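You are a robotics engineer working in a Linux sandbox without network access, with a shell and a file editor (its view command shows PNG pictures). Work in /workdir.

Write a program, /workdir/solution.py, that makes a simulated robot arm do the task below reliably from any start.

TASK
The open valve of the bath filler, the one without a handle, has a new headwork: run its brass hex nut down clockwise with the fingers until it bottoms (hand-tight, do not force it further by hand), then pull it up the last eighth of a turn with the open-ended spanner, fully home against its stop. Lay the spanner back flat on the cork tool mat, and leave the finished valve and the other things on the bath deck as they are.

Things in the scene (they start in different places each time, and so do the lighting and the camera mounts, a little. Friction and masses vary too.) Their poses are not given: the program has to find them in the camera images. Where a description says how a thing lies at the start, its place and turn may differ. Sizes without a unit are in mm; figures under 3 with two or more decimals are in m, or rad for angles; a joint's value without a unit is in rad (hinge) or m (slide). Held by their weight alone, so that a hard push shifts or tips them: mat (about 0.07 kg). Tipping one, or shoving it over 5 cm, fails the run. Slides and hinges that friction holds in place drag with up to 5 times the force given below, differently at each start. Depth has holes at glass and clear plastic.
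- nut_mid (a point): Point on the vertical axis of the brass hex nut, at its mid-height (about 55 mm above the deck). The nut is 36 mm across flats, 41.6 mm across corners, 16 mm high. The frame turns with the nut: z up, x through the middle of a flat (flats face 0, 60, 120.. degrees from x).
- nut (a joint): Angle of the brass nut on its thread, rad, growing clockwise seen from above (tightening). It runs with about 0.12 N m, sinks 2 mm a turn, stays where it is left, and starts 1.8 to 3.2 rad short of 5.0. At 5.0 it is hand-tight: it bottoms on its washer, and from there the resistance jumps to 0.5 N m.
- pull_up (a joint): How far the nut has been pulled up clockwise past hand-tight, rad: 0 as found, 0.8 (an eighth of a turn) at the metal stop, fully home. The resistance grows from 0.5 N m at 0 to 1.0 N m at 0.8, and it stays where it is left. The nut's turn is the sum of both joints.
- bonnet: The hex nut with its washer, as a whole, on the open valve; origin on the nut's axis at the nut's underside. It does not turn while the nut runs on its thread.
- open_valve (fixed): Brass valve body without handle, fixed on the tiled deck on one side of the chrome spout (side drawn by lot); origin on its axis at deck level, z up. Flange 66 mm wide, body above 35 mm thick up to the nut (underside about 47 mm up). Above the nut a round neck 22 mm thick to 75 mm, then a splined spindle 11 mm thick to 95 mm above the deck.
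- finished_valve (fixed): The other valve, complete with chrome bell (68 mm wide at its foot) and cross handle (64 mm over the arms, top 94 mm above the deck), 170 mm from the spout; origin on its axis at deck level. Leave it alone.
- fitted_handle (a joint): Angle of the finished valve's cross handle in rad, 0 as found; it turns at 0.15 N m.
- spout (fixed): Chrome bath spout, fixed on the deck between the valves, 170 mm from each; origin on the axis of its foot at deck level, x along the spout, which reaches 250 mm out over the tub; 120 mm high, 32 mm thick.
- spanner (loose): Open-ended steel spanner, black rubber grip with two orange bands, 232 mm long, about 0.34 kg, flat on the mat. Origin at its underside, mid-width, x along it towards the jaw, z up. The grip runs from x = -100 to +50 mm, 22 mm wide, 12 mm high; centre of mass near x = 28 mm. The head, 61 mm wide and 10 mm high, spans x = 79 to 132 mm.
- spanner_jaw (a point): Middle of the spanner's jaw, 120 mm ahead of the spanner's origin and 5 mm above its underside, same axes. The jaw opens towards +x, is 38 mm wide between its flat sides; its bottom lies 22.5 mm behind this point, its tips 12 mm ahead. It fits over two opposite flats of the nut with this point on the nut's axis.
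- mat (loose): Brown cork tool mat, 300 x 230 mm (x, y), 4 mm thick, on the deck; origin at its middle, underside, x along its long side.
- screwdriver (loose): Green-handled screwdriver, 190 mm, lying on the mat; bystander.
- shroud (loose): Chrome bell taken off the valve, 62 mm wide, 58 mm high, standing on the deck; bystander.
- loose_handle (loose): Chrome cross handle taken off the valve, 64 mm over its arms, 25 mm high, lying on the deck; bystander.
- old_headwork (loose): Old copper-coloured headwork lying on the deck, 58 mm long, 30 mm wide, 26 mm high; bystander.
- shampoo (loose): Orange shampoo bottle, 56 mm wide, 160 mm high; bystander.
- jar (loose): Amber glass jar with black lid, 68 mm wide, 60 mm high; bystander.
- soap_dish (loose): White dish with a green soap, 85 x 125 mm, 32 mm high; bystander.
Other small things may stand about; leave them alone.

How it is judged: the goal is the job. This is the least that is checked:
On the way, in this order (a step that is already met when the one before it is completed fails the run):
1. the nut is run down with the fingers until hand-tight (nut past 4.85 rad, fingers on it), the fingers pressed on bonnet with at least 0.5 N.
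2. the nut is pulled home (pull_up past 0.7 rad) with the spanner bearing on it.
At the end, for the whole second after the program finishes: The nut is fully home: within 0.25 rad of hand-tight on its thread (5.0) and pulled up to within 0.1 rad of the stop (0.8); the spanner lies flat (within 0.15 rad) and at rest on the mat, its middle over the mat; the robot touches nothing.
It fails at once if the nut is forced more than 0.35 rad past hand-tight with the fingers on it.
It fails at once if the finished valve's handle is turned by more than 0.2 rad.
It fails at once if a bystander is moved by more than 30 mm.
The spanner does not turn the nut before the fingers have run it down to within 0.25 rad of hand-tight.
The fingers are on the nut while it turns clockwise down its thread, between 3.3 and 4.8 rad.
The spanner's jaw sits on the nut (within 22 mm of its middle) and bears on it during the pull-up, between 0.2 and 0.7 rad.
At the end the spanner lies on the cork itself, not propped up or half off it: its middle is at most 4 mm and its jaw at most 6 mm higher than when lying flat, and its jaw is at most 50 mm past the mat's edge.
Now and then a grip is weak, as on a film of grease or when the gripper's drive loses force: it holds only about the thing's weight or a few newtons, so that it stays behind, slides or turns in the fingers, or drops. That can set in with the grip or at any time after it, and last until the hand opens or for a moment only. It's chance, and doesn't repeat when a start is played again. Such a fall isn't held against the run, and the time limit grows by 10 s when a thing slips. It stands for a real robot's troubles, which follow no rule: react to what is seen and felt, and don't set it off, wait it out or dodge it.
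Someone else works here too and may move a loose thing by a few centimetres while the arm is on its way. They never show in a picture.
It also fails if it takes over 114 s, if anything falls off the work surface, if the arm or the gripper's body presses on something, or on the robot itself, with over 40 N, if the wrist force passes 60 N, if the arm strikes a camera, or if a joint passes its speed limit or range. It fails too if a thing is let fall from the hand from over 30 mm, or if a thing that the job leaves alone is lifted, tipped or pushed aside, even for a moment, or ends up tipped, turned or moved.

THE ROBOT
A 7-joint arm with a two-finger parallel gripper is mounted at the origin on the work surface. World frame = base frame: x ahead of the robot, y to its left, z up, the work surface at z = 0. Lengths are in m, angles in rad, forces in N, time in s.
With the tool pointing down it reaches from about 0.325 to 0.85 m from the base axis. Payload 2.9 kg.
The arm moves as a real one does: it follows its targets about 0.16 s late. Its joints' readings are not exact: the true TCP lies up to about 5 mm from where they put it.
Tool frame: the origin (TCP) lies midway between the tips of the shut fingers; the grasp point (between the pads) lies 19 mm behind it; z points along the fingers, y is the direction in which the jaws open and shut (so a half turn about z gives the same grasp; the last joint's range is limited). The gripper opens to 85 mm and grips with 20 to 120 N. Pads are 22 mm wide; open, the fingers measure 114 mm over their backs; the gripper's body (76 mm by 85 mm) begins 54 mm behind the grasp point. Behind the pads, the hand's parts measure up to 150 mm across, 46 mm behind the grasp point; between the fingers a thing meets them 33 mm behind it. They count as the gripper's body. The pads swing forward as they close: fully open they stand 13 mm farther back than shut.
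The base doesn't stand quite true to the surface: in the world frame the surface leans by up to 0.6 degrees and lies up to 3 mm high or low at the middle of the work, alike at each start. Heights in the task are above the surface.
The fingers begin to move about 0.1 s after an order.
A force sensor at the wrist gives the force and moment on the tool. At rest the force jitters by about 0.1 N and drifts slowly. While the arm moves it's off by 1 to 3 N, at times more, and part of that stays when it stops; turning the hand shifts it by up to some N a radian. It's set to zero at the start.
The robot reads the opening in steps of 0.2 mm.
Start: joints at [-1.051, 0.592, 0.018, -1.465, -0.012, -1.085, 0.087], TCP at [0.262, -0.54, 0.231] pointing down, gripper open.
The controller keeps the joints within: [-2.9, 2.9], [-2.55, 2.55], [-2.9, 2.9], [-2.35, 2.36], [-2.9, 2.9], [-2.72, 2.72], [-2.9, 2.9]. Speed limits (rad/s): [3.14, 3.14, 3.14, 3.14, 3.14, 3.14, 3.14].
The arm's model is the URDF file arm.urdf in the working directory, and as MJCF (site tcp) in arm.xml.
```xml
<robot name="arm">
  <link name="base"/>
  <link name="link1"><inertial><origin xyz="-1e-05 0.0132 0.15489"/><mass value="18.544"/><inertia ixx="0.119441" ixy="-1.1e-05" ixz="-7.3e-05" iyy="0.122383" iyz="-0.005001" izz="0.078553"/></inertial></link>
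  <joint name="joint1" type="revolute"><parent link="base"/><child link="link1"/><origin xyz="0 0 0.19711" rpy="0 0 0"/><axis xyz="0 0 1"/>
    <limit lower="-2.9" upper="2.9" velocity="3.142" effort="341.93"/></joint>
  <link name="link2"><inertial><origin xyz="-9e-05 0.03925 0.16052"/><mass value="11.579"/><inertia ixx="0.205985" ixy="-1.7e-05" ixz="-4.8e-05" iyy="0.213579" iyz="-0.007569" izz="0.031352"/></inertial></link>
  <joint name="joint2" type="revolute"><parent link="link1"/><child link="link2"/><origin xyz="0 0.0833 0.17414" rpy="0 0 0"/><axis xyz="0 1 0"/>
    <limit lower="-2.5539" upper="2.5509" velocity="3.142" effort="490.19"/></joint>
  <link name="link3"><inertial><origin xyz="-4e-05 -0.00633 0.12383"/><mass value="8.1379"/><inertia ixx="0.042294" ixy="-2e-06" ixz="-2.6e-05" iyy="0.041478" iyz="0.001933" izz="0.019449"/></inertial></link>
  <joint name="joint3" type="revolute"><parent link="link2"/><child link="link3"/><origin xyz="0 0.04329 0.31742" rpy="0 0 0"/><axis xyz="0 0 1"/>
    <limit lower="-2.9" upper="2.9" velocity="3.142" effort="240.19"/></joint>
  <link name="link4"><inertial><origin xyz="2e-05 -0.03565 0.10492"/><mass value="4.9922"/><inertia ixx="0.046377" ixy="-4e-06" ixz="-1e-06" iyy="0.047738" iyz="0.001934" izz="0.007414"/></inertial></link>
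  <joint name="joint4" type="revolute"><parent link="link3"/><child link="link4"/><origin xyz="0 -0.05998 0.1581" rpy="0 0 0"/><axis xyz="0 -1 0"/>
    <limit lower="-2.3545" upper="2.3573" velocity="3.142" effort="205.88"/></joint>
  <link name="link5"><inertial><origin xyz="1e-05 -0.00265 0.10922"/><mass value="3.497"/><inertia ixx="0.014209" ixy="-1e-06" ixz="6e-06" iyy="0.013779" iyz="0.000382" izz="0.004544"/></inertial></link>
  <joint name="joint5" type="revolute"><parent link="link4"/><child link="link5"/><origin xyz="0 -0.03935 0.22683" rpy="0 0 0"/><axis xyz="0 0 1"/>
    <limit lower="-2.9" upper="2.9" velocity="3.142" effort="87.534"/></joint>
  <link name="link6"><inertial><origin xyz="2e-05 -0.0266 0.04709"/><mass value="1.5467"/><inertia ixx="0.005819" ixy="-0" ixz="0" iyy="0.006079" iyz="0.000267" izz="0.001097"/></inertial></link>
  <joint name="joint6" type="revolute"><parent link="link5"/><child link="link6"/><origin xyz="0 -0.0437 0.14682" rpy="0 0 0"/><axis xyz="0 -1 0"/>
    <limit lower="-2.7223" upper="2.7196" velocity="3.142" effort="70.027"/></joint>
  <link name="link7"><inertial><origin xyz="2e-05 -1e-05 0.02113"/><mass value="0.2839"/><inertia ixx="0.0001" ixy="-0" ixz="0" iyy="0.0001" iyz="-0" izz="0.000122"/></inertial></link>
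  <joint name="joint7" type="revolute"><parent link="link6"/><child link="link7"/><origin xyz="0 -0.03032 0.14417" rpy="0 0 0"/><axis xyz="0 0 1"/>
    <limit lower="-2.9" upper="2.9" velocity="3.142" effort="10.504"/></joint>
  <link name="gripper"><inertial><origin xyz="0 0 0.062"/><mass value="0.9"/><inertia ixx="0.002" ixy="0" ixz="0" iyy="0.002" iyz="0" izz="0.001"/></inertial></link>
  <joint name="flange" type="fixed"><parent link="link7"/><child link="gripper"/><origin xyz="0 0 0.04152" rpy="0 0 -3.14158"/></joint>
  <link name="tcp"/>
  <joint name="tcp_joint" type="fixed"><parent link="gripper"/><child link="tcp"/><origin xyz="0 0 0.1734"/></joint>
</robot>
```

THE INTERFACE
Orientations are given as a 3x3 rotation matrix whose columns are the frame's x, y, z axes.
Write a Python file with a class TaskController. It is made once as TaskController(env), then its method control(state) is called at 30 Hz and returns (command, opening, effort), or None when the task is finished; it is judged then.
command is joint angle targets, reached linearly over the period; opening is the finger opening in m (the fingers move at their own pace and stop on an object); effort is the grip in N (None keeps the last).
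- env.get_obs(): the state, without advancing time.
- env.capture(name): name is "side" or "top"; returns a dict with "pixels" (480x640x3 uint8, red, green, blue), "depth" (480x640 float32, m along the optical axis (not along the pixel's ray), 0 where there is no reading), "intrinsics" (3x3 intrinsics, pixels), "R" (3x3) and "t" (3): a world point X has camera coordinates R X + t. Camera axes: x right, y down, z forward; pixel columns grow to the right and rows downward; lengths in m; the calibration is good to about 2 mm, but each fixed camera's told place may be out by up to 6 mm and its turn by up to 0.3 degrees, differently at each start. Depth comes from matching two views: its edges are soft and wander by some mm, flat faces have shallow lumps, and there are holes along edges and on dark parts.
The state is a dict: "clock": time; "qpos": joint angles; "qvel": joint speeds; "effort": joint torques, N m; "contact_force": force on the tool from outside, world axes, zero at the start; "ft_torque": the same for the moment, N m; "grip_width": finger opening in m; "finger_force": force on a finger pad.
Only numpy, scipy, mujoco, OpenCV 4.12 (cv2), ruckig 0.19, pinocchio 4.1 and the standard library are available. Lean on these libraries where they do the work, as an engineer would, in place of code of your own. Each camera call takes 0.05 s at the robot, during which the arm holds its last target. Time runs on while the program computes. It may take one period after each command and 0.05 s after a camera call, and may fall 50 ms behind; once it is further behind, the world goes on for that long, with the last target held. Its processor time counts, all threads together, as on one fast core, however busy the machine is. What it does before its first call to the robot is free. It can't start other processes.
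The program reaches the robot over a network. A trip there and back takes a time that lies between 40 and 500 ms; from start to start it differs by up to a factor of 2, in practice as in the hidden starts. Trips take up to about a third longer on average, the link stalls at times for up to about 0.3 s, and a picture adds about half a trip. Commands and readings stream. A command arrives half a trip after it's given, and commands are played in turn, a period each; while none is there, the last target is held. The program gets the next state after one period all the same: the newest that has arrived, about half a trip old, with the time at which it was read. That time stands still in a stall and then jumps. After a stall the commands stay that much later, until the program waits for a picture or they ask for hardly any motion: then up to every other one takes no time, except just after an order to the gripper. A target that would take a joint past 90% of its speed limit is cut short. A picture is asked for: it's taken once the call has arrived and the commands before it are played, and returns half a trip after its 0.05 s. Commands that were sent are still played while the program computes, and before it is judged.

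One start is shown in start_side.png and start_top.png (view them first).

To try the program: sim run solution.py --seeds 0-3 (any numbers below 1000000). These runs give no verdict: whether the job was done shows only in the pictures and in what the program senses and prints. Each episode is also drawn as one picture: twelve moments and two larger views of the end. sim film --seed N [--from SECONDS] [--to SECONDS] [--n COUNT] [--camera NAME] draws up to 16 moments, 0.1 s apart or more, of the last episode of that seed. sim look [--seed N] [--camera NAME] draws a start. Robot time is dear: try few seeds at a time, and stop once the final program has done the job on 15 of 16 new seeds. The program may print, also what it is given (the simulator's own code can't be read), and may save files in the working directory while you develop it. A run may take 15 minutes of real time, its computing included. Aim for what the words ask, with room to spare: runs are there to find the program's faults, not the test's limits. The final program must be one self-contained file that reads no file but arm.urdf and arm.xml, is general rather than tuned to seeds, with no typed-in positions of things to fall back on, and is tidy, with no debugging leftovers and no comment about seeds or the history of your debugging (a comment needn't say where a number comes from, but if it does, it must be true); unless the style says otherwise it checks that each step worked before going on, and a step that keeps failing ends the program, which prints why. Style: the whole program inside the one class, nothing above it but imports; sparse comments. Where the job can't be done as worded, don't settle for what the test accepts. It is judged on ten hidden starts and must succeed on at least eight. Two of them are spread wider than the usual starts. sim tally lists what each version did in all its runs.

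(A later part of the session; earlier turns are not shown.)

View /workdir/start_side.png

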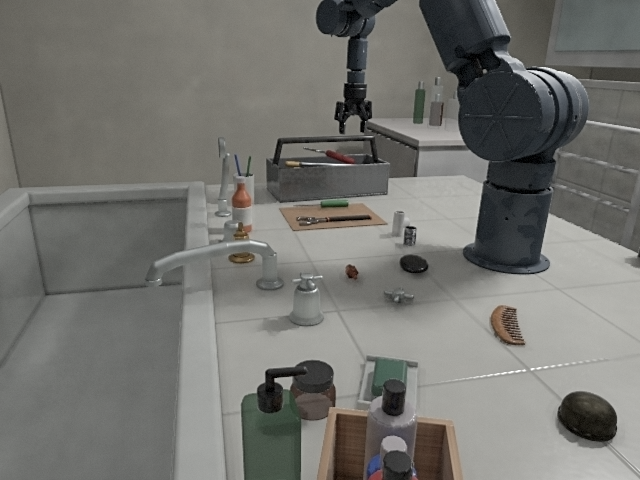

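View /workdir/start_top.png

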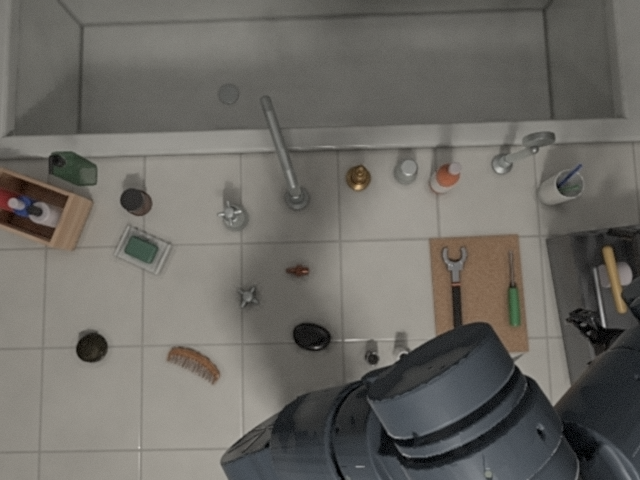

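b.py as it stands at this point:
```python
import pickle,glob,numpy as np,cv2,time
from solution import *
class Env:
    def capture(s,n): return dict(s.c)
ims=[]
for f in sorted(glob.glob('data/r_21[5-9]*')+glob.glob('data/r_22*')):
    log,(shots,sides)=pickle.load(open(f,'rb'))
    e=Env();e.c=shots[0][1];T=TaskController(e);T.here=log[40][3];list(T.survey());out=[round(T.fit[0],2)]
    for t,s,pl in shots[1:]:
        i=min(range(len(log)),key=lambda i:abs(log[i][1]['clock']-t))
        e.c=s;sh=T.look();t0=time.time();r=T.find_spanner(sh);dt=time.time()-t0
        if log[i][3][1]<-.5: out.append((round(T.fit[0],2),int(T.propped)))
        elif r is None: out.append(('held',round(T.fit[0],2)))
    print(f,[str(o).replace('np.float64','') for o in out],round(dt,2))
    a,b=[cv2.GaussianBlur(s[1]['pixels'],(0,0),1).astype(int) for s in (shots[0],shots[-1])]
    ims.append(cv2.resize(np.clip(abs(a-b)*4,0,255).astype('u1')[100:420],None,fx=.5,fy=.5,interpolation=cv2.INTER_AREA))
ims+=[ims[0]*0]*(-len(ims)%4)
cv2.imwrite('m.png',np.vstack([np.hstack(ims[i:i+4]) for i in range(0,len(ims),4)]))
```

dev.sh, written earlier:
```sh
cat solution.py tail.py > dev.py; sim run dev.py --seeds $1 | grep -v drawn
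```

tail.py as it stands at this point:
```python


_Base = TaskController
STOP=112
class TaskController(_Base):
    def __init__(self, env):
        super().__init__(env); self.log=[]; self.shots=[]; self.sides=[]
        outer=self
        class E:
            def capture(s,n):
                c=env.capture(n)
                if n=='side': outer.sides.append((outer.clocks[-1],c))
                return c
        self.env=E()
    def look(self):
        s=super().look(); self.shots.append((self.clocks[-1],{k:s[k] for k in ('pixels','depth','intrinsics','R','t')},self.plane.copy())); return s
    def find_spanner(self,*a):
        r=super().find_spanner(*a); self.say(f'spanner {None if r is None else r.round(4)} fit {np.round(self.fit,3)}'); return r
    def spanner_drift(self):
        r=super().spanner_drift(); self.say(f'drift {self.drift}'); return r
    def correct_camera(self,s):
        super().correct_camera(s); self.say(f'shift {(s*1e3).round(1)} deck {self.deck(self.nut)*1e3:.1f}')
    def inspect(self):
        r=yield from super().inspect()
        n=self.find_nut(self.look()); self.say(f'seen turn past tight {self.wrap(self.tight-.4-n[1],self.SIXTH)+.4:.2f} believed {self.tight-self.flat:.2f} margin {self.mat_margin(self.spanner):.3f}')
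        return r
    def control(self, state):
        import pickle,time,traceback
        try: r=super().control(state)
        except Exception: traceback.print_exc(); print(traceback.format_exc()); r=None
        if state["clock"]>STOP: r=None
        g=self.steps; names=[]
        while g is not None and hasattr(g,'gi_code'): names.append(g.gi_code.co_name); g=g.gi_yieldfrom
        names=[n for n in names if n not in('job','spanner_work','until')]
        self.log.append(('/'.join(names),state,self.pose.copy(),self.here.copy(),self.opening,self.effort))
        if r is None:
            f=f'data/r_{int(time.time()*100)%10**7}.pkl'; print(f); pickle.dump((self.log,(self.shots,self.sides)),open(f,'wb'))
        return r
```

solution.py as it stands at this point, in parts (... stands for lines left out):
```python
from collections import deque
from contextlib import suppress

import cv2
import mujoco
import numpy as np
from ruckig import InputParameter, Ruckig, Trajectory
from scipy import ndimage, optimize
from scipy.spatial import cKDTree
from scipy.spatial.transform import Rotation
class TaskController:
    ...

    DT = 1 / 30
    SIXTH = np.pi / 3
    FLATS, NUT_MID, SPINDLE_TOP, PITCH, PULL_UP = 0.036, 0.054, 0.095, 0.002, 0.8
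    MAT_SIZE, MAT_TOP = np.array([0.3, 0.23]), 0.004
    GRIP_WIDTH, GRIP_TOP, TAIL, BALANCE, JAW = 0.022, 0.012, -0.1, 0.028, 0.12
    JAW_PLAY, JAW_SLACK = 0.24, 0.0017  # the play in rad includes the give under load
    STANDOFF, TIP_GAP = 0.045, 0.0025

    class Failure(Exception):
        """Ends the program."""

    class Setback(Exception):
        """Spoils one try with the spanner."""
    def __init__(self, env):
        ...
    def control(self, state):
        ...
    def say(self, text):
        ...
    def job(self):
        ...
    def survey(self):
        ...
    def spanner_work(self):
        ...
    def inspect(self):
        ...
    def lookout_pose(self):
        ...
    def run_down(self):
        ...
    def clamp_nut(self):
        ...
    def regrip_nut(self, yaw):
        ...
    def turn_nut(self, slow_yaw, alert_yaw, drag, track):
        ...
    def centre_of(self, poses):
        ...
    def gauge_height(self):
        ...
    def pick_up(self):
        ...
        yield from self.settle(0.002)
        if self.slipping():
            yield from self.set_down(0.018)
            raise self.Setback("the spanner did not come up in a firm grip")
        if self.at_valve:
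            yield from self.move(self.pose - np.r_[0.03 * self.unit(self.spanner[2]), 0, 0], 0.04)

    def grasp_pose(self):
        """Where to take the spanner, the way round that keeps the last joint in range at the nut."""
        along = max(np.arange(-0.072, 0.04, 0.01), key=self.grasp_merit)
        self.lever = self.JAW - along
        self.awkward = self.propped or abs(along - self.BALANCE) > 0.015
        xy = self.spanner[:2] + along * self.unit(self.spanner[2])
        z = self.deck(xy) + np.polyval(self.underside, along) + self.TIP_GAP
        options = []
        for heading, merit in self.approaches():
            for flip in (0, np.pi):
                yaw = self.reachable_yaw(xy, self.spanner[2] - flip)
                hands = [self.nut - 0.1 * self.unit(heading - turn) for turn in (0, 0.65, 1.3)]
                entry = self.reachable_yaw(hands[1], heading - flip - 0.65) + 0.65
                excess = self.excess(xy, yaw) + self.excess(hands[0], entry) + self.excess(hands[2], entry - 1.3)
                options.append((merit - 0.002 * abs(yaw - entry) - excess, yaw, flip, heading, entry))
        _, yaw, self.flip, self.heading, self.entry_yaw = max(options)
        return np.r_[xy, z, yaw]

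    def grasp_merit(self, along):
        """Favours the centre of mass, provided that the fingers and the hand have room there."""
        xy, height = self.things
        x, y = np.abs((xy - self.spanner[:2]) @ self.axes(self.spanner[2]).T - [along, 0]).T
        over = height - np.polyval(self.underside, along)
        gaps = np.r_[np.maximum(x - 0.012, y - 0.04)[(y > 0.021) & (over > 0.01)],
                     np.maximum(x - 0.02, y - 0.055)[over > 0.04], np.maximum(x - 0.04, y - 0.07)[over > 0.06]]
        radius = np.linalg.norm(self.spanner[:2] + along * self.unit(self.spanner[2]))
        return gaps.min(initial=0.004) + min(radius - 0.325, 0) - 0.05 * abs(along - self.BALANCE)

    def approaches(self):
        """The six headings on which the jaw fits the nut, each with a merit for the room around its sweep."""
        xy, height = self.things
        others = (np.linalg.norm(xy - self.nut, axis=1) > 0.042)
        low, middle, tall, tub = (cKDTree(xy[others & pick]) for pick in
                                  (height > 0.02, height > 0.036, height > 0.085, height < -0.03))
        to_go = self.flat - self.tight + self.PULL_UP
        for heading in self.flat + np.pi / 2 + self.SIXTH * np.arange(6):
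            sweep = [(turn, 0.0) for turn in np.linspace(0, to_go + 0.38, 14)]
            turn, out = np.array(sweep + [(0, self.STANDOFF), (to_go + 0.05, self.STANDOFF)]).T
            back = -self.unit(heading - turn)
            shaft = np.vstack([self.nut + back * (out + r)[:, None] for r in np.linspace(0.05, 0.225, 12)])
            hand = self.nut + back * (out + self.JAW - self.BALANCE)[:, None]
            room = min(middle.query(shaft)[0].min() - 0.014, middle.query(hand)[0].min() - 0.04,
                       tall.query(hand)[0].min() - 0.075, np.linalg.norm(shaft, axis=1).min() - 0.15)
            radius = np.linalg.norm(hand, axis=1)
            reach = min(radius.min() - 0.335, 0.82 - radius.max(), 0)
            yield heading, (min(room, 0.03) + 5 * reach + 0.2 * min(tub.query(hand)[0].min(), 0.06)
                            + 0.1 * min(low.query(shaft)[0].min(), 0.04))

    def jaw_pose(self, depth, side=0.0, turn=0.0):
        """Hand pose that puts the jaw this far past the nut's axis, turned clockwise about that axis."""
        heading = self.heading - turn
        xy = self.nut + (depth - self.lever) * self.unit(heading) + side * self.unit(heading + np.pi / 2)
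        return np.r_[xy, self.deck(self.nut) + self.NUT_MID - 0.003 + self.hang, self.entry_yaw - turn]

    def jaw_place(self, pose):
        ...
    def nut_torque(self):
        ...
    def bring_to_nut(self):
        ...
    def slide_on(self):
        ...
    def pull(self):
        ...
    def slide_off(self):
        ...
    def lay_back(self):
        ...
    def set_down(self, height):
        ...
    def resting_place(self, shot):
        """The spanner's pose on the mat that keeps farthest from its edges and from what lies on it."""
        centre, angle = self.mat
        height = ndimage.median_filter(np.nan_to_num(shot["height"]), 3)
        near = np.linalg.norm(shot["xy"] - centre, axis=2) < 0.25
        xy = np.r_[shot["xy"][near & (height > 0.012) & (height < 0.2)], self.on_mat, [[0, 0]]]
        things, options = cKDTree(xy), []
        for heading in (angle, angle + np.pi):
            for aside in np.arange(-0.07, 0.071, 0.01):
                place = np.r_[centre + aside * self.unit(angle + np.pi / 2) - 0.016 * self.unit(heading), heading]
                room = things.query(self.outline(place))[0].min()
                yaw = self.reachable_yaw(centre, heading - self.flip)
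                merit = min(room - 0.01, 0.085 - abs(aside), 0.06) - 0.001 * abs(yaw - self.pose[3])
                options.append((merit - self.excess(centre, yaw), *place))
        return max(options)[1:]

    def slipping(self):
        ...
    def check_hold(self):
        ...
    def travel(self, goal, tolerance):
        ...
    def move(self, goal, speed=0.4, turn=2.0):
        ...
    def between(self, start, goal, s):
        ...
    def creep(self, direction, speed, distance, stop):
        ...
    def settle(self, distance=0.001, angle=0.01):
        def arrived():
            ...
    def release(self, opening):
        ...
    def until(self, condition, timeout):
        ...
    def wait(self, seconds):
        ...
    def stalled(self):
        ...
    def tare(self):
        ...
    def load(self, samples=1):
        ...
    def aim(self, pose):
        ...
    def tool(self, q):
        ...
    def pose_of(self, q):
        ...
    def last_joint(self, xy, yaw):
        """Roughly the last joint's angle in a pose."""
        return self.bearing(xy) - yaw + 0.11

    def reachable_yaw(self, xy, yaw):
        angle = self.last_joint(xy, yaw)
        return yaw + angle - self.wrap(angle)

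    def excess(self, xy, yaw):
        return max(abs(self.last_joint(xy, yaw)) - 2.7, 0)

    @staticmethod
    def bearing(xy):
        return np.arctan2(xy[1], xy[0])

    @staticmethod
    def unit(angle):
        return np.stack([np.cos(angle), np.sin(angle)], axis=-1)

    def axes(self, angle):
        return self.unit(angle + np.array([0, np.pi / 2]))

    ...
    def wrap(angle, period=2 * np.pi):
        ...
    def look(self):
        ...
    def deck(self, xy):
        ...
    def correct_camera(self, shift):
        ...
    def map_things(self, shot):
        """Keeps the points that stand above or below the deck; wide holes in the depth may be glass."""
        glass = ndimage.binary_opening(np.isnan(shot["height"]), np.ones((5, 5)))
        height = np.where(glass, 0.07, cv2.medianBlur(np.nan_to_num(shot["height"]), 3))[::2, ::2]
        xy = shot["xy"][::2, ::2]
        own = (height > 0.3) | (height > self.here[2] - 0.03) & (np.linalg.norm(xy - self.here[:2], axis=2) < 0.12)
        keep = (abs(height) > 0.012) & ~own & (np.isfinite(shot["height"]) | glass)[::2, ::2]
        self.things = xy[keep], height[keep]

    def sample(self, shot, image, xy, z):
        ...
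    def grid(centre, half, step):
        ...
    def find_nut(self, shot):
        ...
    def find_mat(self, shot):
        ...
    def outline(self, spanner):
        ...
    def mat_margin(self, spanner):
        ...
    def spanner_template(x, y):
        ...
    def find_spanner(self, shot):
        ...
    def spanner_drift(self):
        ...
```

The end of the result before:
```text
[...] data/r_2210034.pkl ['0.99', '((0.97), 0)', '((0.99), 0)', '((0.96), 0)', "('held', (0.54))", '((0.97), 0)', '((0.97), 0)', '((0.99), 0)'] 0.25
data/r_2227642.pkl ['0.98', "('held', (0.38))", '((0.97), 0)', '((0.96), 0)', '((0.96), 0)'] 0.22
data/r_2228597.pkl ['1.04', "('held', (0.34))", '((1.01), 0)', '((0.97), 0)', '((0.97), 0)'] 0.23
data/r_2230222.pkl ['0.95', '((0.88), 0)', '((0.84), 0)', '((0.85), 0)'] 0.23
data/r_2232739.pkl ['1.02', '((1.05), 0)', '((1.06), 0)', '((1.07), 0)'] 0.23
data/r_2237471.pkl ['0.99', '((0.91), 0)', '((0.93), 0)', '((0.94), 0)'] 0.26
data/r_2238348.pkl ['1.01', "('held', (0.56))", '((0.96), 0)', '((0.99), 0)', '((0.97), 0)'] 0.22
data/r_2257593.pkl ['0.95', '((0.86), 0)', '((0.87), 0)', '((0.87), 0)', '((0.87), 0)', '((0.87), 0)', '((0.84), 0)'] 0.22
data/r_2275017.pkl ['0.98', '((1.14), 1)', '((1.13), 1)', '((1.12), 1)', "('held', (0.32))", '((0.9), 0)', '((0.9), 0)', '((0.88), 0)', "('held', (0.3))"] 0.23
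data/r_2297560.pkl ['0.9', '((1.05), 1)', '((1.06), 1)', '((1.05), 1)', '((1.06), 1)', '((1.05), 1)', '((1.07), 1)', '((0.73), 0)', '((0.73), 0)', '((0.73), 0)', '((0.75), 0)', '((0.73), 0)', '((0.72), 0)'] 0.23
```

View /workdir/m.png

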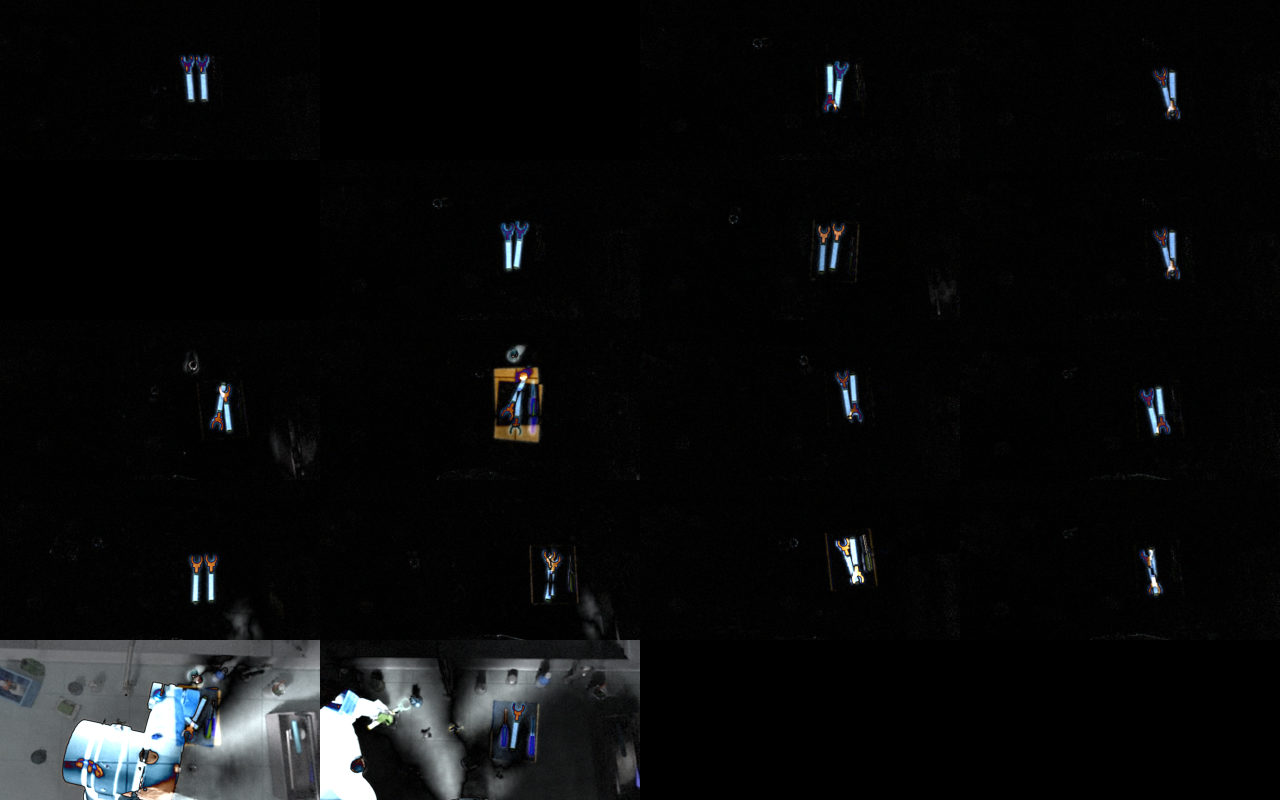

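```bash
cd /workdir; cat > b.py <<'E'
import pickle,glob,numpy as np,cv2,time
from solution import *
class Env:
    def capture(s,n): return dict(s.c)
log,(shots,sides)=pickle.load(open('data/r_2227642.pkl','rb'))
Z=lambda p:cv2.resize(p[110:370,240:500,::-1],None,fx=1.6,fy=1.6)
print([s[0] for s in shots],[s[0] for s in sides])
r1=np.hstack([Z(s[1]['pixels']) for s in shots[:3]])
r2=np.hstack([cv2.resize(s[1]['pixels'][130:290,200:400,::-1],(416,333)) for s in sides[:3]])
log,(shots,sides)=pickle.load(open('data/r_2206515.pkl','rb'))
e=Env();e.c=shots[0][1];T=TaskController(e);T.here=log[40][3];list(T.survey())
e.c=shots[-1][1];sh=T.look();p=T.find_spanner(sh);print(p,T.fit)
h,s,v=cv2.split(sh['hsv']);g=((h>45)&(h<90)&(s>70)&(v>45)).astype('u1')*255
r3=np.hstack([Z(sh['pixels']),Z(np.dstack([g]*3)),Z(np.dstack([np.clip(np.nan_to_num(sh['height'])/.03*255,0,255).astype('u1')]*3))])
cv2.imwrite('m.png',np.vstack([r1,r2,r3]))
E
python b.py
```

View /workdir/m.png

```text
[1.225, 44.8417, 55.0833, 55.0833, 55.0833] [1.225, 26.1167, 55.0833]
[ 0.42056591 -0.15335138  6.21735404] (np.float64(0.7111146813229154), np.float32(0.007580154), np.float32(0.007958273))
```

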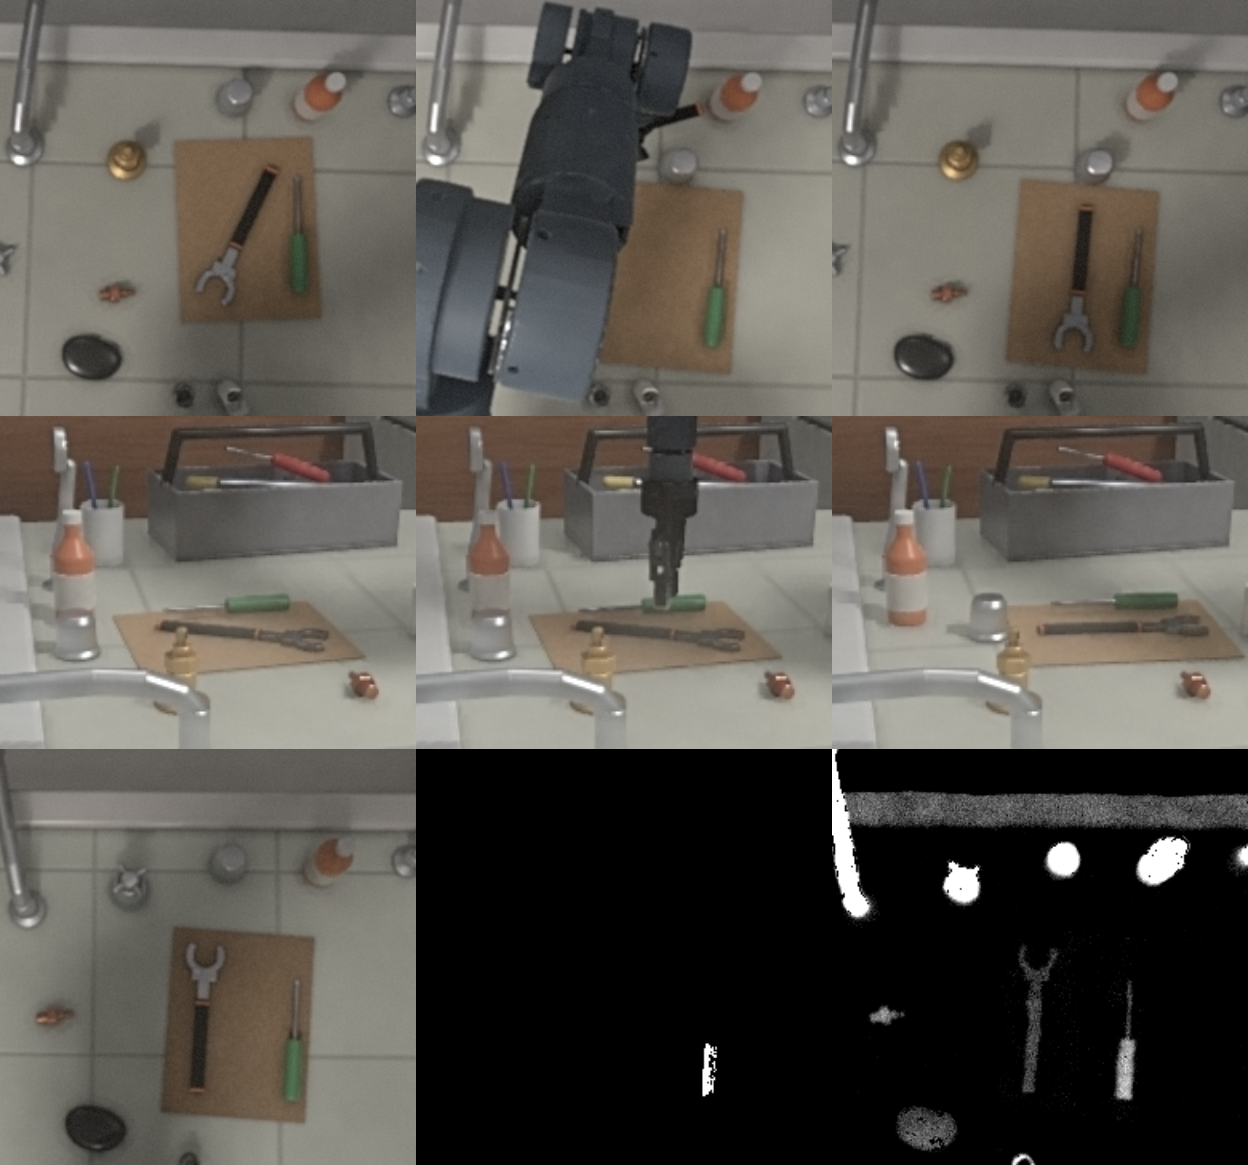

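```bash
cd /workdir; cat > c.py <<'E'
import pickle,glob,numpy as np,cv2,time,sys
from solution import *
class Env:
    def capture(s,n): return dict(s.c)
ims=[]
for f in sys.argv[1:]:
    log,(shots,sides)=pickle.load(open(f,'rb'))
    e=Env();e.c=shots[0][1];T=TaskController(e);T.here=log[40][3];list(T.survey())
    T.flat=[r[3][3] for r in log if r[0]=='run_down/release'][-1]-np.pi/2;T.tight=T.flat+.07
    print(f,T.nut.round(3),[(round(float(T.wrap(h)),2),round(float(m),3)) for h,m in T.approaches()]);T.grasp_pose();print('  ->',T.wrap(T.heading).round(2),T.flip,T.entry_yaw.round(2))
    im=np.zeros((400,400,3),'u1');xy,h=T.things;px=lambda p:(200-(p-T.nut)[...,::-1]/.0018).astype(int)
    for p,z in sorted(zip(px(xy).tolist(),h),key=lambda a:a[1]): cv2.circle(im,p,1,(90,0,0) if z<0 else (70,70,70) if z<.036 else (0,200,255) if z<.085 else (0,0,255),-1)
    for t in np.linspace(0,1.1,4): cv2.line(im,(200,200),px(T.nut-.22*T.unit(T.heading-t)).tolist(),(0,255,0))
    ims.append(im)
ims+=[ims[0]*0]*(-len(ims)%4)
cv2.imwrite('m.png',np.vstack([np.hstack(ims[i:i+4]) for i in range(0,len(ims),4)]))
E
python c.py data/r_220* data/r_2210* data/r_22[23]* data/r_2156*
```

View /workdir/m.png

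```text
data/r_2206032.pkl [0.652 0.174] [(-0.15, 0.037), (0.9, 0.038), (1.94, -0.03), (2.99, -0.012), (-2.24, 0.042), (-1.2, -0.001)]
  -> -0.15 0 -0.15
data/r_2206515.pkl [0.578 0.287] [(0.83, 0.042), (1.88, -0.041), (2.92, -0.035), (-2.31, 0.03), (-1.26, -0.001), (-0.22, 0.042)]
  -> -0.22 0 -0.22
data/r_2207430.pkl [ 0.655 -0.144] [(-0.32, -0.005), (0.73, 0.046), (1.78, -0.03), (2.82, -0.026), (-2.41, 0.001), (-1.37, -0.034)]
  -> 0.73 0 0.73
data/r_2210034.pkl [0.524 0.006] [(-0.62, 0.008), (0.43, 0.029), (1.48, 0.046), (2.53, -0.001), (-2.71, -0.0), (-1.66, -0.023)]
  -> -0.62 3.141592653589793 2.53
data/r_2227642.pkl [ 0.588 -0.04 ] [(-0.48, 0.001), (0.57, 0.042), (1.61, 0.046), (2.66, -0.001), (-2.58, 0.001), (-1.53, -0.027)]
  -> -2.58 3.141592653589793 0.57
data/r_2228597.pkl [ 0.676 -0.031] [(-0.15, -0.01), (0.9, -0.026), (1.95, -0.007), (2.99, 0.046), (-2.24, 0.019), (-1.2, -0.035)]
  -> 2.99 3.141592653589793 -0.15
data/r_2230222.pkl [0.619 0.23 ] [(0.34, 0.042), (1.39, -0.0), (2.43, -0.033), (-2.8, -0.001), (-1.75, -0.002), (-0.71, -0.0)]
  -> 0.34 0 0.34
data/r_2232739.pkl [0.557 0.266] [(-0.14, 0.042), (0.9, 0.042), (1.95, -0.03), (3.0, -0.017), (-2.24, -0.026), (-1.19, -0.027)]
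  -> -0.14 0 -0.14
data/r_2237471.pkl [0.461 0.309] [(-0.6, 0.042), (0.44, 0.046), (1.49, -0.034), (2.54, -0.042), (-2.7, -0.026), (-1.65, -0.023)]
  -> 0.44 0 0.44
data/r_2238348.pkl [ 0.559 -0.006] [(-0.84, -0.036), (0.2, 0.042), (1.25, 0.046), (2.3, -0.001), (-2.94, -0.001), (-1.89, -0.04)]
  -> 1.25 0 1.25
data/r_2156683.pkl [ 0.433 -0.012] [(-0.33, -0.129), (0.72, -0.192), (1.76, 0.044), (2.81, 0.046), (-2.43, -0.018), (-1.38, -0.031)]
  -> 1.76 0 1.76
```

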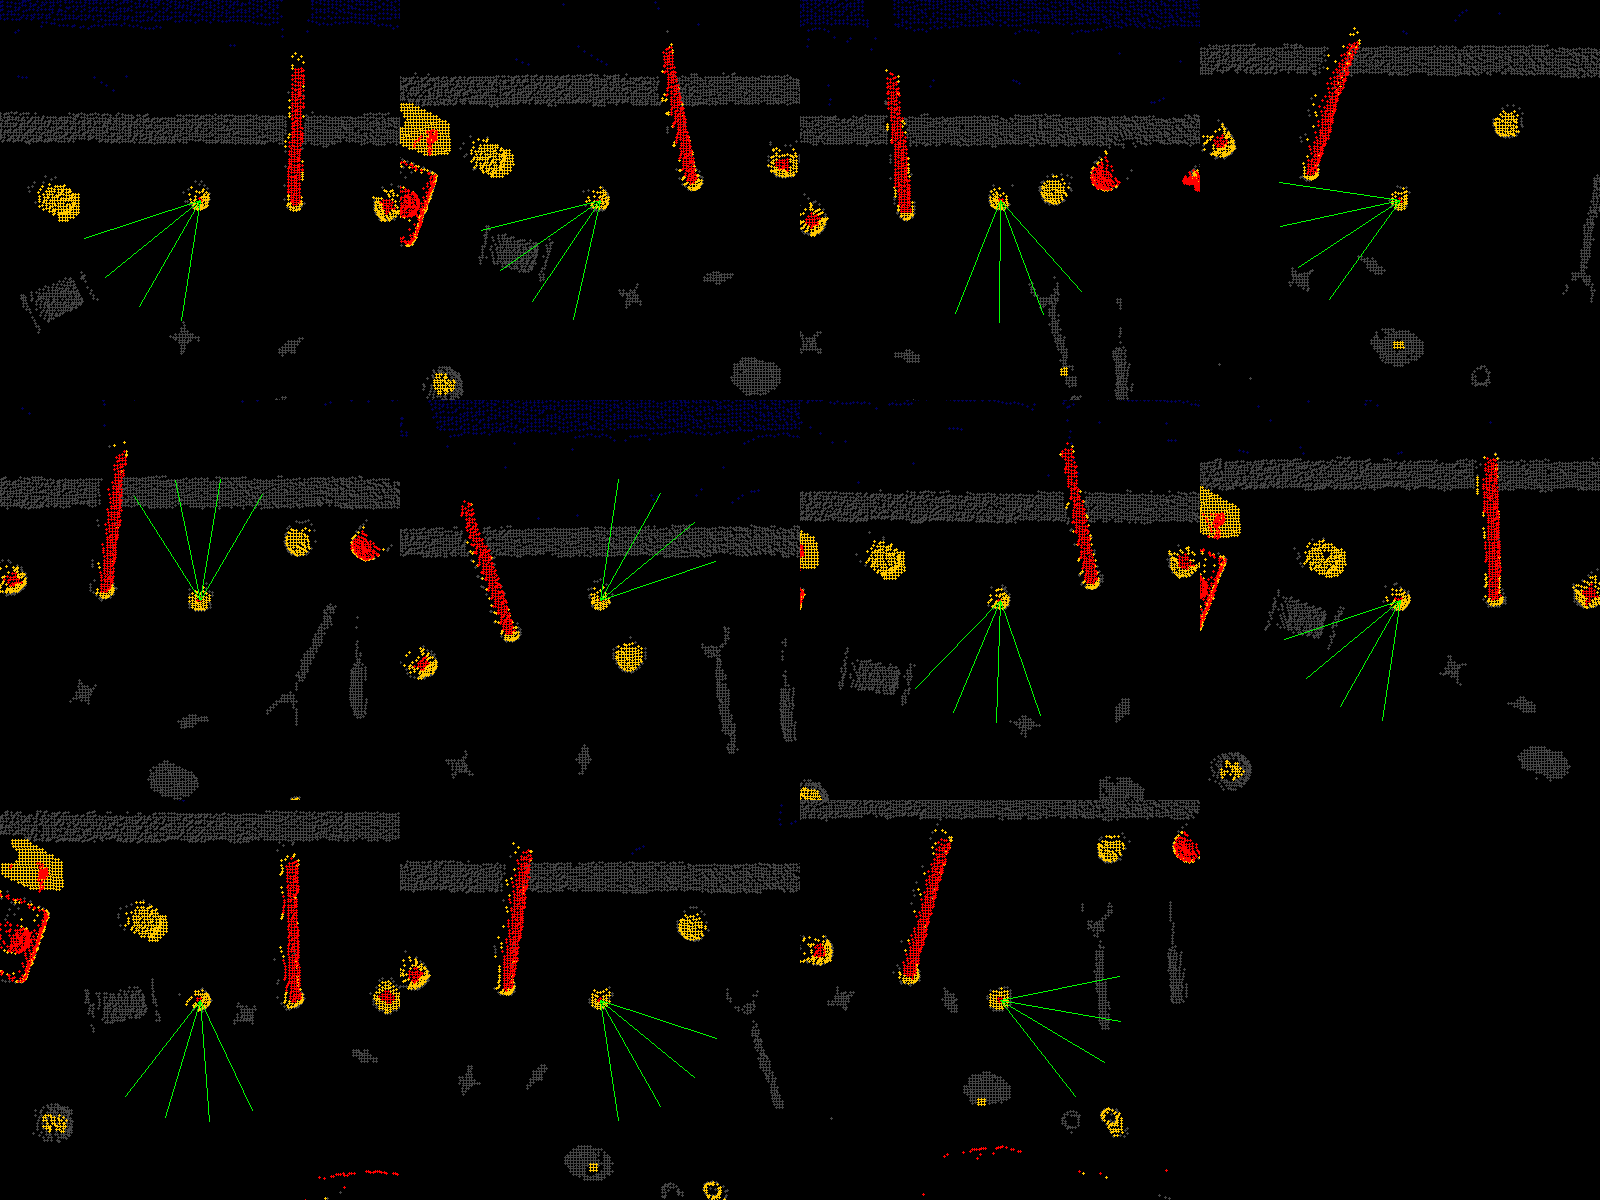

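```bash
cd /workdir; cat > k.py <<'E'
from solution import *
np.set_printoptions(precision=2,suppress=True)
T=TaskController(None)
for r in (0.34,0.45,0.6,0.75):
  for z in (0.005,0.2):
    T.q=np.array([0,.6,0.02,-1.5,0,-1.,0]); out=[]
    for q3 in (0.02,.2,.4,.6,.8,.4,0,-.4,-.8):
        T.q[2]=q3
        try: T.aim([r,0,z,0]); out.append(round(T.q[6],2))
        except Exception as e: out.append('X')
        if q3==.8: qq=T.q.copy()
    print(r,z,np.array(out),qq)
E
python k.py
```

```text
0.34 0.005 ['X' 'X' 'X' 'X' 'X' 'X' 'X' 'X' 'X'] [-71.51  16.37   0.8   29.03   8.34  79.06  55.59]
0.34 0.2 ['0.14' '0.19' 'X' 'X' 'X' 'X' '0.14' '-0.05' '-0.39'] [-0.55 -0.    0.8  -2.45  0.   -0.69  0.25]
0.45 0.005 ['0.14' '0.55' '0.95' 'X' 'X' '0.95' '0.1' '-0.51' '-0.86'] [-0.59  0.69  0.8  -2.45 -1.26 -0.5   1.29]
0.45 0.2 [ 0.11  0.2   0.27  0.34  0.41  0.27  0.1  -0.13 -0.44] [-0.53  0.21  0.8  -2.21 -0.21 -0.79  0.41]
0.6 0.005 [ 0.1   0.29  0.5   0.69  0.85  0.5   0.08 -0.3  -0.56] [-0.5   0.83  0.8  -1.97 -0.9  -0.74  0.85]
0.6 0.2 [ 0.09  0.19  0.29  0.39  0.48  0.29  0.08 -0.15 -0.38] [-0.48  0.5   0.8  -1.8  -0.41 -1.02  0.48]
0.75 0.005 [ 0.07  0.18  0.31  0.44  0.57  0.31  0.06 -0.14 -0.28] [-0.38  1.04  0.8  -1.38 -0.79 -1.05  0.57]
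0.75 0.2 [ 0.07  0.15  0.23  0.33  0.42  0.23  0.06 -0.09 -0.21] [-0.35  0.81  0.8  -1.23 -0.56 -1.33  0.42]
```

```bash
cd /workdir; cat > k.py <<'E'
from solution import *
np.set_printoptions(precision=2,suppress=True)
T=TaskController(None)
for z in (0.003,0.05,0.09,0.13,0.2,0.26):
    res=[]
    for d in (-.002,.002):
        T.q=np.array([0,.6,0.02,-1.7,0,-.8,0]); r=.6
        try:
            while 1: T.aim([r,0,z,0]); r+=d; q=T.q.copy()
        except Exception: res.append((round(r,3),q))
    print(z,res)
E
python k.py
```

```text
0.003 [(0.356, array([ 0.11,  0.7 ,  0.02, -2.34, -0.13, -0.1 ,  0.26])), (0.852, array([ 0.05,  1.55,  0.02, -0.07, -0.02, -1.52,  0.06]))]
0.05 [(0.348, array([ 0.12,  0.56,  0.02, -2.34, -0.05, -0.24,  0.18])), (0.85, array([ 0.05,  1.46,  0.02, -0.13, -0.02, -1.54,  0.06]))]
0.09 [(0.338, array([ 0.12,  0.44,  0.02, -2.35, -0.02, -0.35,  0.16])), (0.848, array([ 0.05,  1.43,  0.02, -0.1 , -0.02, -1.61,  0.06]))]
0.13 [(0.326, array([ 0.13,  0.32,  0.02, -2.35, -0.01, -0.47,  0.16])), (0.844, array([ 0.06,  1.4 ,  0.02, -0.06, -0.02, -1.68,  0.06]))]
0.2 [(0.29, array([ 0.14,  0.09,  0.02, -2.35, -0.  , -0.7 ,  0.16])), (0.832, array([ 0.06,  1.34,  0.02, -0.01, -0.02, -1.79,  0.06]))]
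0.26 [(0.242, array([ 0.17, -0.13,  0.02, -2.34,  0.  , -0.93,  0.19])), (0.814, array([ 0.06,  1.22,  0.02, -0.13, -0.02, -1.8 ,  0.06]))]
```

```bash
cd /workdir; python - <<'E'
exec(open('ed.py').read())
span("    def grasp_pose","    def grasp_merit",'''    def grasp_pose(self):
        """Where to take the spanner; it is awkward if it must be laid out afresh before it can be used."""
        along = max(np.arange(-0.072, 0.04, 0.01), key=self.grasp_merit)
        xy = self.spanner[:2] + along * self.unit(self.spanner[2])
        self.lever = self.JAW - along
        self.ways = self.approaches()
        merit, self.flip, self.heading, self.entry_yaw = self.plan(xy, self.spanner[2])
        cramped = merit < min(max(m for _, m in self.ways) - 0.015, 0.015)
        self.awkward = self.propped or cramped or abs(along - self.BALANCE) > 0.015
        if self.home or self.awkward:
            self.flip = 0.0 if abs(self.wrap(self.last_joint(xy, self.spanner[2]))) < np.pi / 2 else np.pi
        z = self.deck(xy) + np.polyval(self.underside, along) + self.TIP_GAP
        return np.r_[xy, z, self.reachable_yaw(xy, self.spanner[2] - self.flip)]

    def plan(self, xy, lie):
        """The best (merit, flip of the hand, heading onto the nut, hand's yaw there) for a spanner lying so."""
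        options = []
        for heading, merit in self.ways:
            hands = [self.nut - 0.1 * self.unit(heading - turn) for turn in (0, 0.65, 1.3)]
            for flip in (0.0, np.pi):
                yaw = self.reachable_yaw(xy, lie - flip)
                entry = self.reachable_yaw(hands[1], heading - flip - 0.65) + 0.65
                if not (self.strained(xy, yaw) or self.strained(hands[0], entry)
                        or self.strained(hands[2], entry - 1.3)):
                    options.append((merit - 0.001 * abs(yaw - entry), flip, heading, entry))
        return max(options, default=(-1.0, 0.0, 0.0, 0.0))

''')
rep("min(radius - 0.325, 0)","min(radius - self.REACH[0], 0)")
rep('"""The six headings on which the jaw fits the nut, each with a merit for the room around its sweep."""','"""The headings on which the jaw fits the nut and the sweep is free, each with a merit for its room."""')
rep("        to_go = self.flat - self.tight + self.PULL_UP\n        for heading","        to_go, ways = self.flat - self.tight + self.PULL_UP, []\n        for heading")
span("            reach = min(radius.min()","    def jaw_pose",'''            if room > 0 and self.REACH[0] < radius.min() and radius.max() < self.REACH[1]:
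                ways.append((heading, min(room, 0.035) + 0.2 * min(tub.query(hand)[0].min(), 0.06)
                             + 0.15 * min(low.query(shaft)[0].min(), 0.04)))
        if not ways and not self.home:
            raise self.Failure("no room to swing the spanner")
        return ways

''')
rep("cramped = merit < min(max(m for _, m in self.ways) - 0.015, 0.015)","cramped = merit < min(max((m for _, m in self.ways), default=0) - 0.015, 0.02)")
rep("    STANDOFF, TIP_GAP","    REACH = 0.362, 0.82\n    STANDOFF, TIP_GAP")
span("        for heading in (angle, angle + np.pi):","        return max(options)[1:]",'''        for skew, half_turns in product((0, -0.2, 0.2, -0.4, 0.4), (0, 1)):
            heading = angle + skew + np.pi * half_turns
            yaw = self.reachable_yaw(centre, heading - self.flip)
            bonus = -0.01 * abs(skew) - 0.001 * abs(yaw - self.pose[3])
            if not self.home:
                bonus += 0.5 * min(self.plan(centre, heading)[0], 0.03)
            for aside in np.arange(-0.07, 0.071, 0.01):
                place = np.r_[centre + aside * self.unit(angle + np.pi / 2) - 0.016 * self.unit(heading), heading]
                hand = place[:2] + (self.JAW - self.lever) * self.unit(heading)
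                room = things.query(self.outline(place))[0].min()
                merit = min(room - 0.025, self.mat_margin(place)) + 0.05 * min(room, 0.085 - abs(aside)) + bonus
                options.append((merit - self.strained(hand, yaw), *place))
''')
rep("from contextlib import suppress\n","from contextlib import suppress\nfrom itertools import product\n")
span("    def excess(self","    @staticmethod\n    def bearing",'''    def strained(self, xy, yaw):
        return abs(self.last_joint(xy, yaw)) > 2.78 or np.hypot(*xy) < self.REACH[0]

''')
rep("np.ones((5, 5)))\n        height = np.where(glass","np.ones((7, 7)))\n        height = np.where(glass")
save()
t=open('tail.py').read()
t=t.replace("        return r\n    def control","""        first=self.shots[0][1]; last=self.shots[-1][1]
        d=cv2.medianBlur(np.where((first['depth']>0)&(last['depth']>0),first['depth']-last['depth'],0).astype('f4'),3)
        s=self.look(); m=ndimage.binary_opening((abs(d)>0.018)&(first['depth']>1)&(last['depth']>1),np.ones((3,3)))
        lab,k=ndimage.label(m); self.say(f"CHANGED {[(s['xy'][lab==i].mean(0).round(2).tolist(),int((lab==i).sum())) for i in range(1,k+1) if (lab==i).sum()>12]} mat moved {np.linalg.norm(self.mat[0]-self.mat0-self.shift[:2])*1e3:.0f}")
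        return r
    def survey(self):
        yield from super().survey(); self.mat0=self.mat[0].copy()
    def grasp_pose(self):
        r=super().grasp_pose(); self.say(f'ways {[(round(float(self.wrap(h)),2),round(float(m),3)) for h,m in self.ways]} -> {self.wrap(self.heading):.2f} flip {self.flip:.0f} awkward {self.awkward} lever {self.lever:.3f}'); return r
    def control""")
open('tail.py','w').write(t)
E
sed -i 's/T.nut.round(3),.*T.grasp_pose();print(.*$/T.nut.round(3),[(round(float(T.wrap(h)),2),round(float(m),3)) for h,m in T.approaches()]);T.grasp_pose();print("  ->",T.wrap(T.heading).round(2),T.flip,T.awkward);T.pose=T.here;t0=time.time();print(np.round(T.resting_place(T.look()),2),T.mat,time.time()-t0)/' c.py; python c.py data/r_220* data/r_2210* data/r_22[23]* data/r_2156*; sh dev.sh 10 | grep -v -e shift -e drift
```

```text
data/r_2206032.pkl [0.652 0.174] [(-0.15, 0.047), (0.9, 0.039), (-2.24, 0.047)]
  -> -0.15 0.0 False
[ 0.41 -0.17  6.28] (array([ 0.42888623, -0.24307281]), np.float64(3.136943040642624)) 0.08352160453796387
data/r_2206515.pkl [0.578 0.287] [(0.83, 0.047), (-2.31, 0.03), (-0.22, 0.047)]
  -> -0.22 0.0 False
[ 0.42 -0.15  6.21] (array([ 0.42732728, -0.22332095]), np.float64(3.073297751647474)) 0.07710599899291992
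data/r_2207430.pkl [ 0.655 -0.144] [(0.73, 0.049)]
  -> 0.73 0.0 False
[ 0.38 -0.31  0.03] (array([ 0.39660251, -0.27200261]), np.float64(0.031679335222009546)) 0.08514070510864258
data/r_2210034.pkl [0.524 0.006] [(0.43, 0.047), (1.48, 0.053)]
seed 10: ran (93.58 s, 0.94 s of it while the program computed)
  peaks (forces smoothed over 0.04 s; joint_speed as a share of its limit): {'wrist_N': 21.81, 'joint_speed': 0.64}
  printed:
    [  1.2 s] spanner [ 0.4889 -0.2387  2.7186] fit [0.982 0.015 0.014]
    [ 19.7 s] hand-tight after 2.15 rad
    [ 23.7 s] ways [(0.57, 0.047), (1.62, 0.053)] -> 0.00 flip 3 awkward True lever 0.092
    [ 40.1 s] spanner [ 0.4896 -0.1921  3.1898] fit [0.955 0.015 0.015]
    [ 40.1 s] seen turn past tight 0.06 believed 0.08 margin 0.033
    [ 40.1 s] CHANGED [] mat moved 1
    [ 40.1 s] ways [(0.57, 0.047), (1.62, 0.053)] -> 0.00 flip 3 awkward True lever 0.092
    [ 56.0 s] spanner [ 0.491  -0.2429  3.1865] fit [0.978 0.014 0.015]
    [ 56.0 s] seen turn past tight 0.10 believed 0.08 margin 0.033
    [ 56.0 s] CHANGED [([0.25, -0.77], 15)] mat moved 1
    [ 56.0 s] ways [(0.57, 0.047), (1.62, 0.053)] -> 1.62 flip 0 awkward False lever 0.092
    [ 74.5 s] jaw on the nut, 88 mm from the hand
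    [ 78.2 s] at the stop with 1.3 N m, +0.01 rad from where it was expected
    [ 90.5 s] spanner [ 0.4609 -0.266   0.2368] fit [0.934 0.016 0.014]
    [ 90.5 s] seen turn past tight 0.72 believed 0.80 margin 0.030
    [ 90.5 s] CHANGED [] mat moved 1
    [ 90.5 s] done: the nut is home and the spanner lies on the mat
    data/r_2329841.pkl
1 run
Traceback (most recent call last):
  File "/workdir/c.py", line 10, in <module>
    print(f,T.nut.round(3),[(round(float(T.wrap(h)),2),round(float(m),3)) for h,m in T.approaches()]);T.grasp_pose();print("  ->",T.wrap(T.heading).round(2),T.flip,T.awkward);T.pose=T.here;t0=time.time();print(np.round(T.resting_place(T.look()),2),T.mat,time.time()-t0)
                                                                                                                                  ^^^^^^^^^^^^^^^^^^^^^^^
AttributeError: 'float' object has no attribute 'round'
```

```bash
cd /workdir; cat > cv.py <<'E'
import pickle,sys,numpy as np,cv2
ims=[]
for f in sys.argv[1:]:
    log,_=pickle.load(open(f,'rb')); im=np.full((260,400,3),255,'u1')
    for m in (0,.5,1,1.5): cv2.line(im,(0,int(210-m*110)),(400,int(210-m*110)),(200,200,200))
    for m in (0,.5,1): cv2.line(im,(int(20+m*300),0),(int(20+m*300),260),(200,200,200))
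    i0=max(i for i,r in enumerate(log) if r[0].startswith('bring')); y0=log[i0][2][3]
    z=np.mean([np.r_[r[1]['contact_force'],r[1]['ft_torque']] for r in log[i0:i0+30]],0)
    nut=[r[2][:2] for r in log if r[0].startswith('gauge')][-1]
    for tag,s,p,h,o,e in log[i0:]:
        if tag.startswith(('pull','slide_off')):
            F=s['contact_force']-z[:3];a=h[:2]-nut;M=s['ft_torque'][2]-z[5]+a[0]*F[1]-a[1]*F[0]
            cv2.circle(im,(int(20+(y0-h[3])*300),int(210-M*110)),1,(200,0,0) if tag=='pull' else (0,0,220),-1)
    cv2.putText(im,f[-11:-4],(30,20),0,.5,0);ims.append(im)
ims+=[ims[0]*0]*(-len(ims)%3)
cv2.imwrite('m.png',np.vstack([np.hstack(ims[i:i+3]) for i in range(0,len(ims),3)]))
E
python cv.py data/r_2329841.pkl data/r_22[23]* data/r_220*
```

View /workdir/m.png

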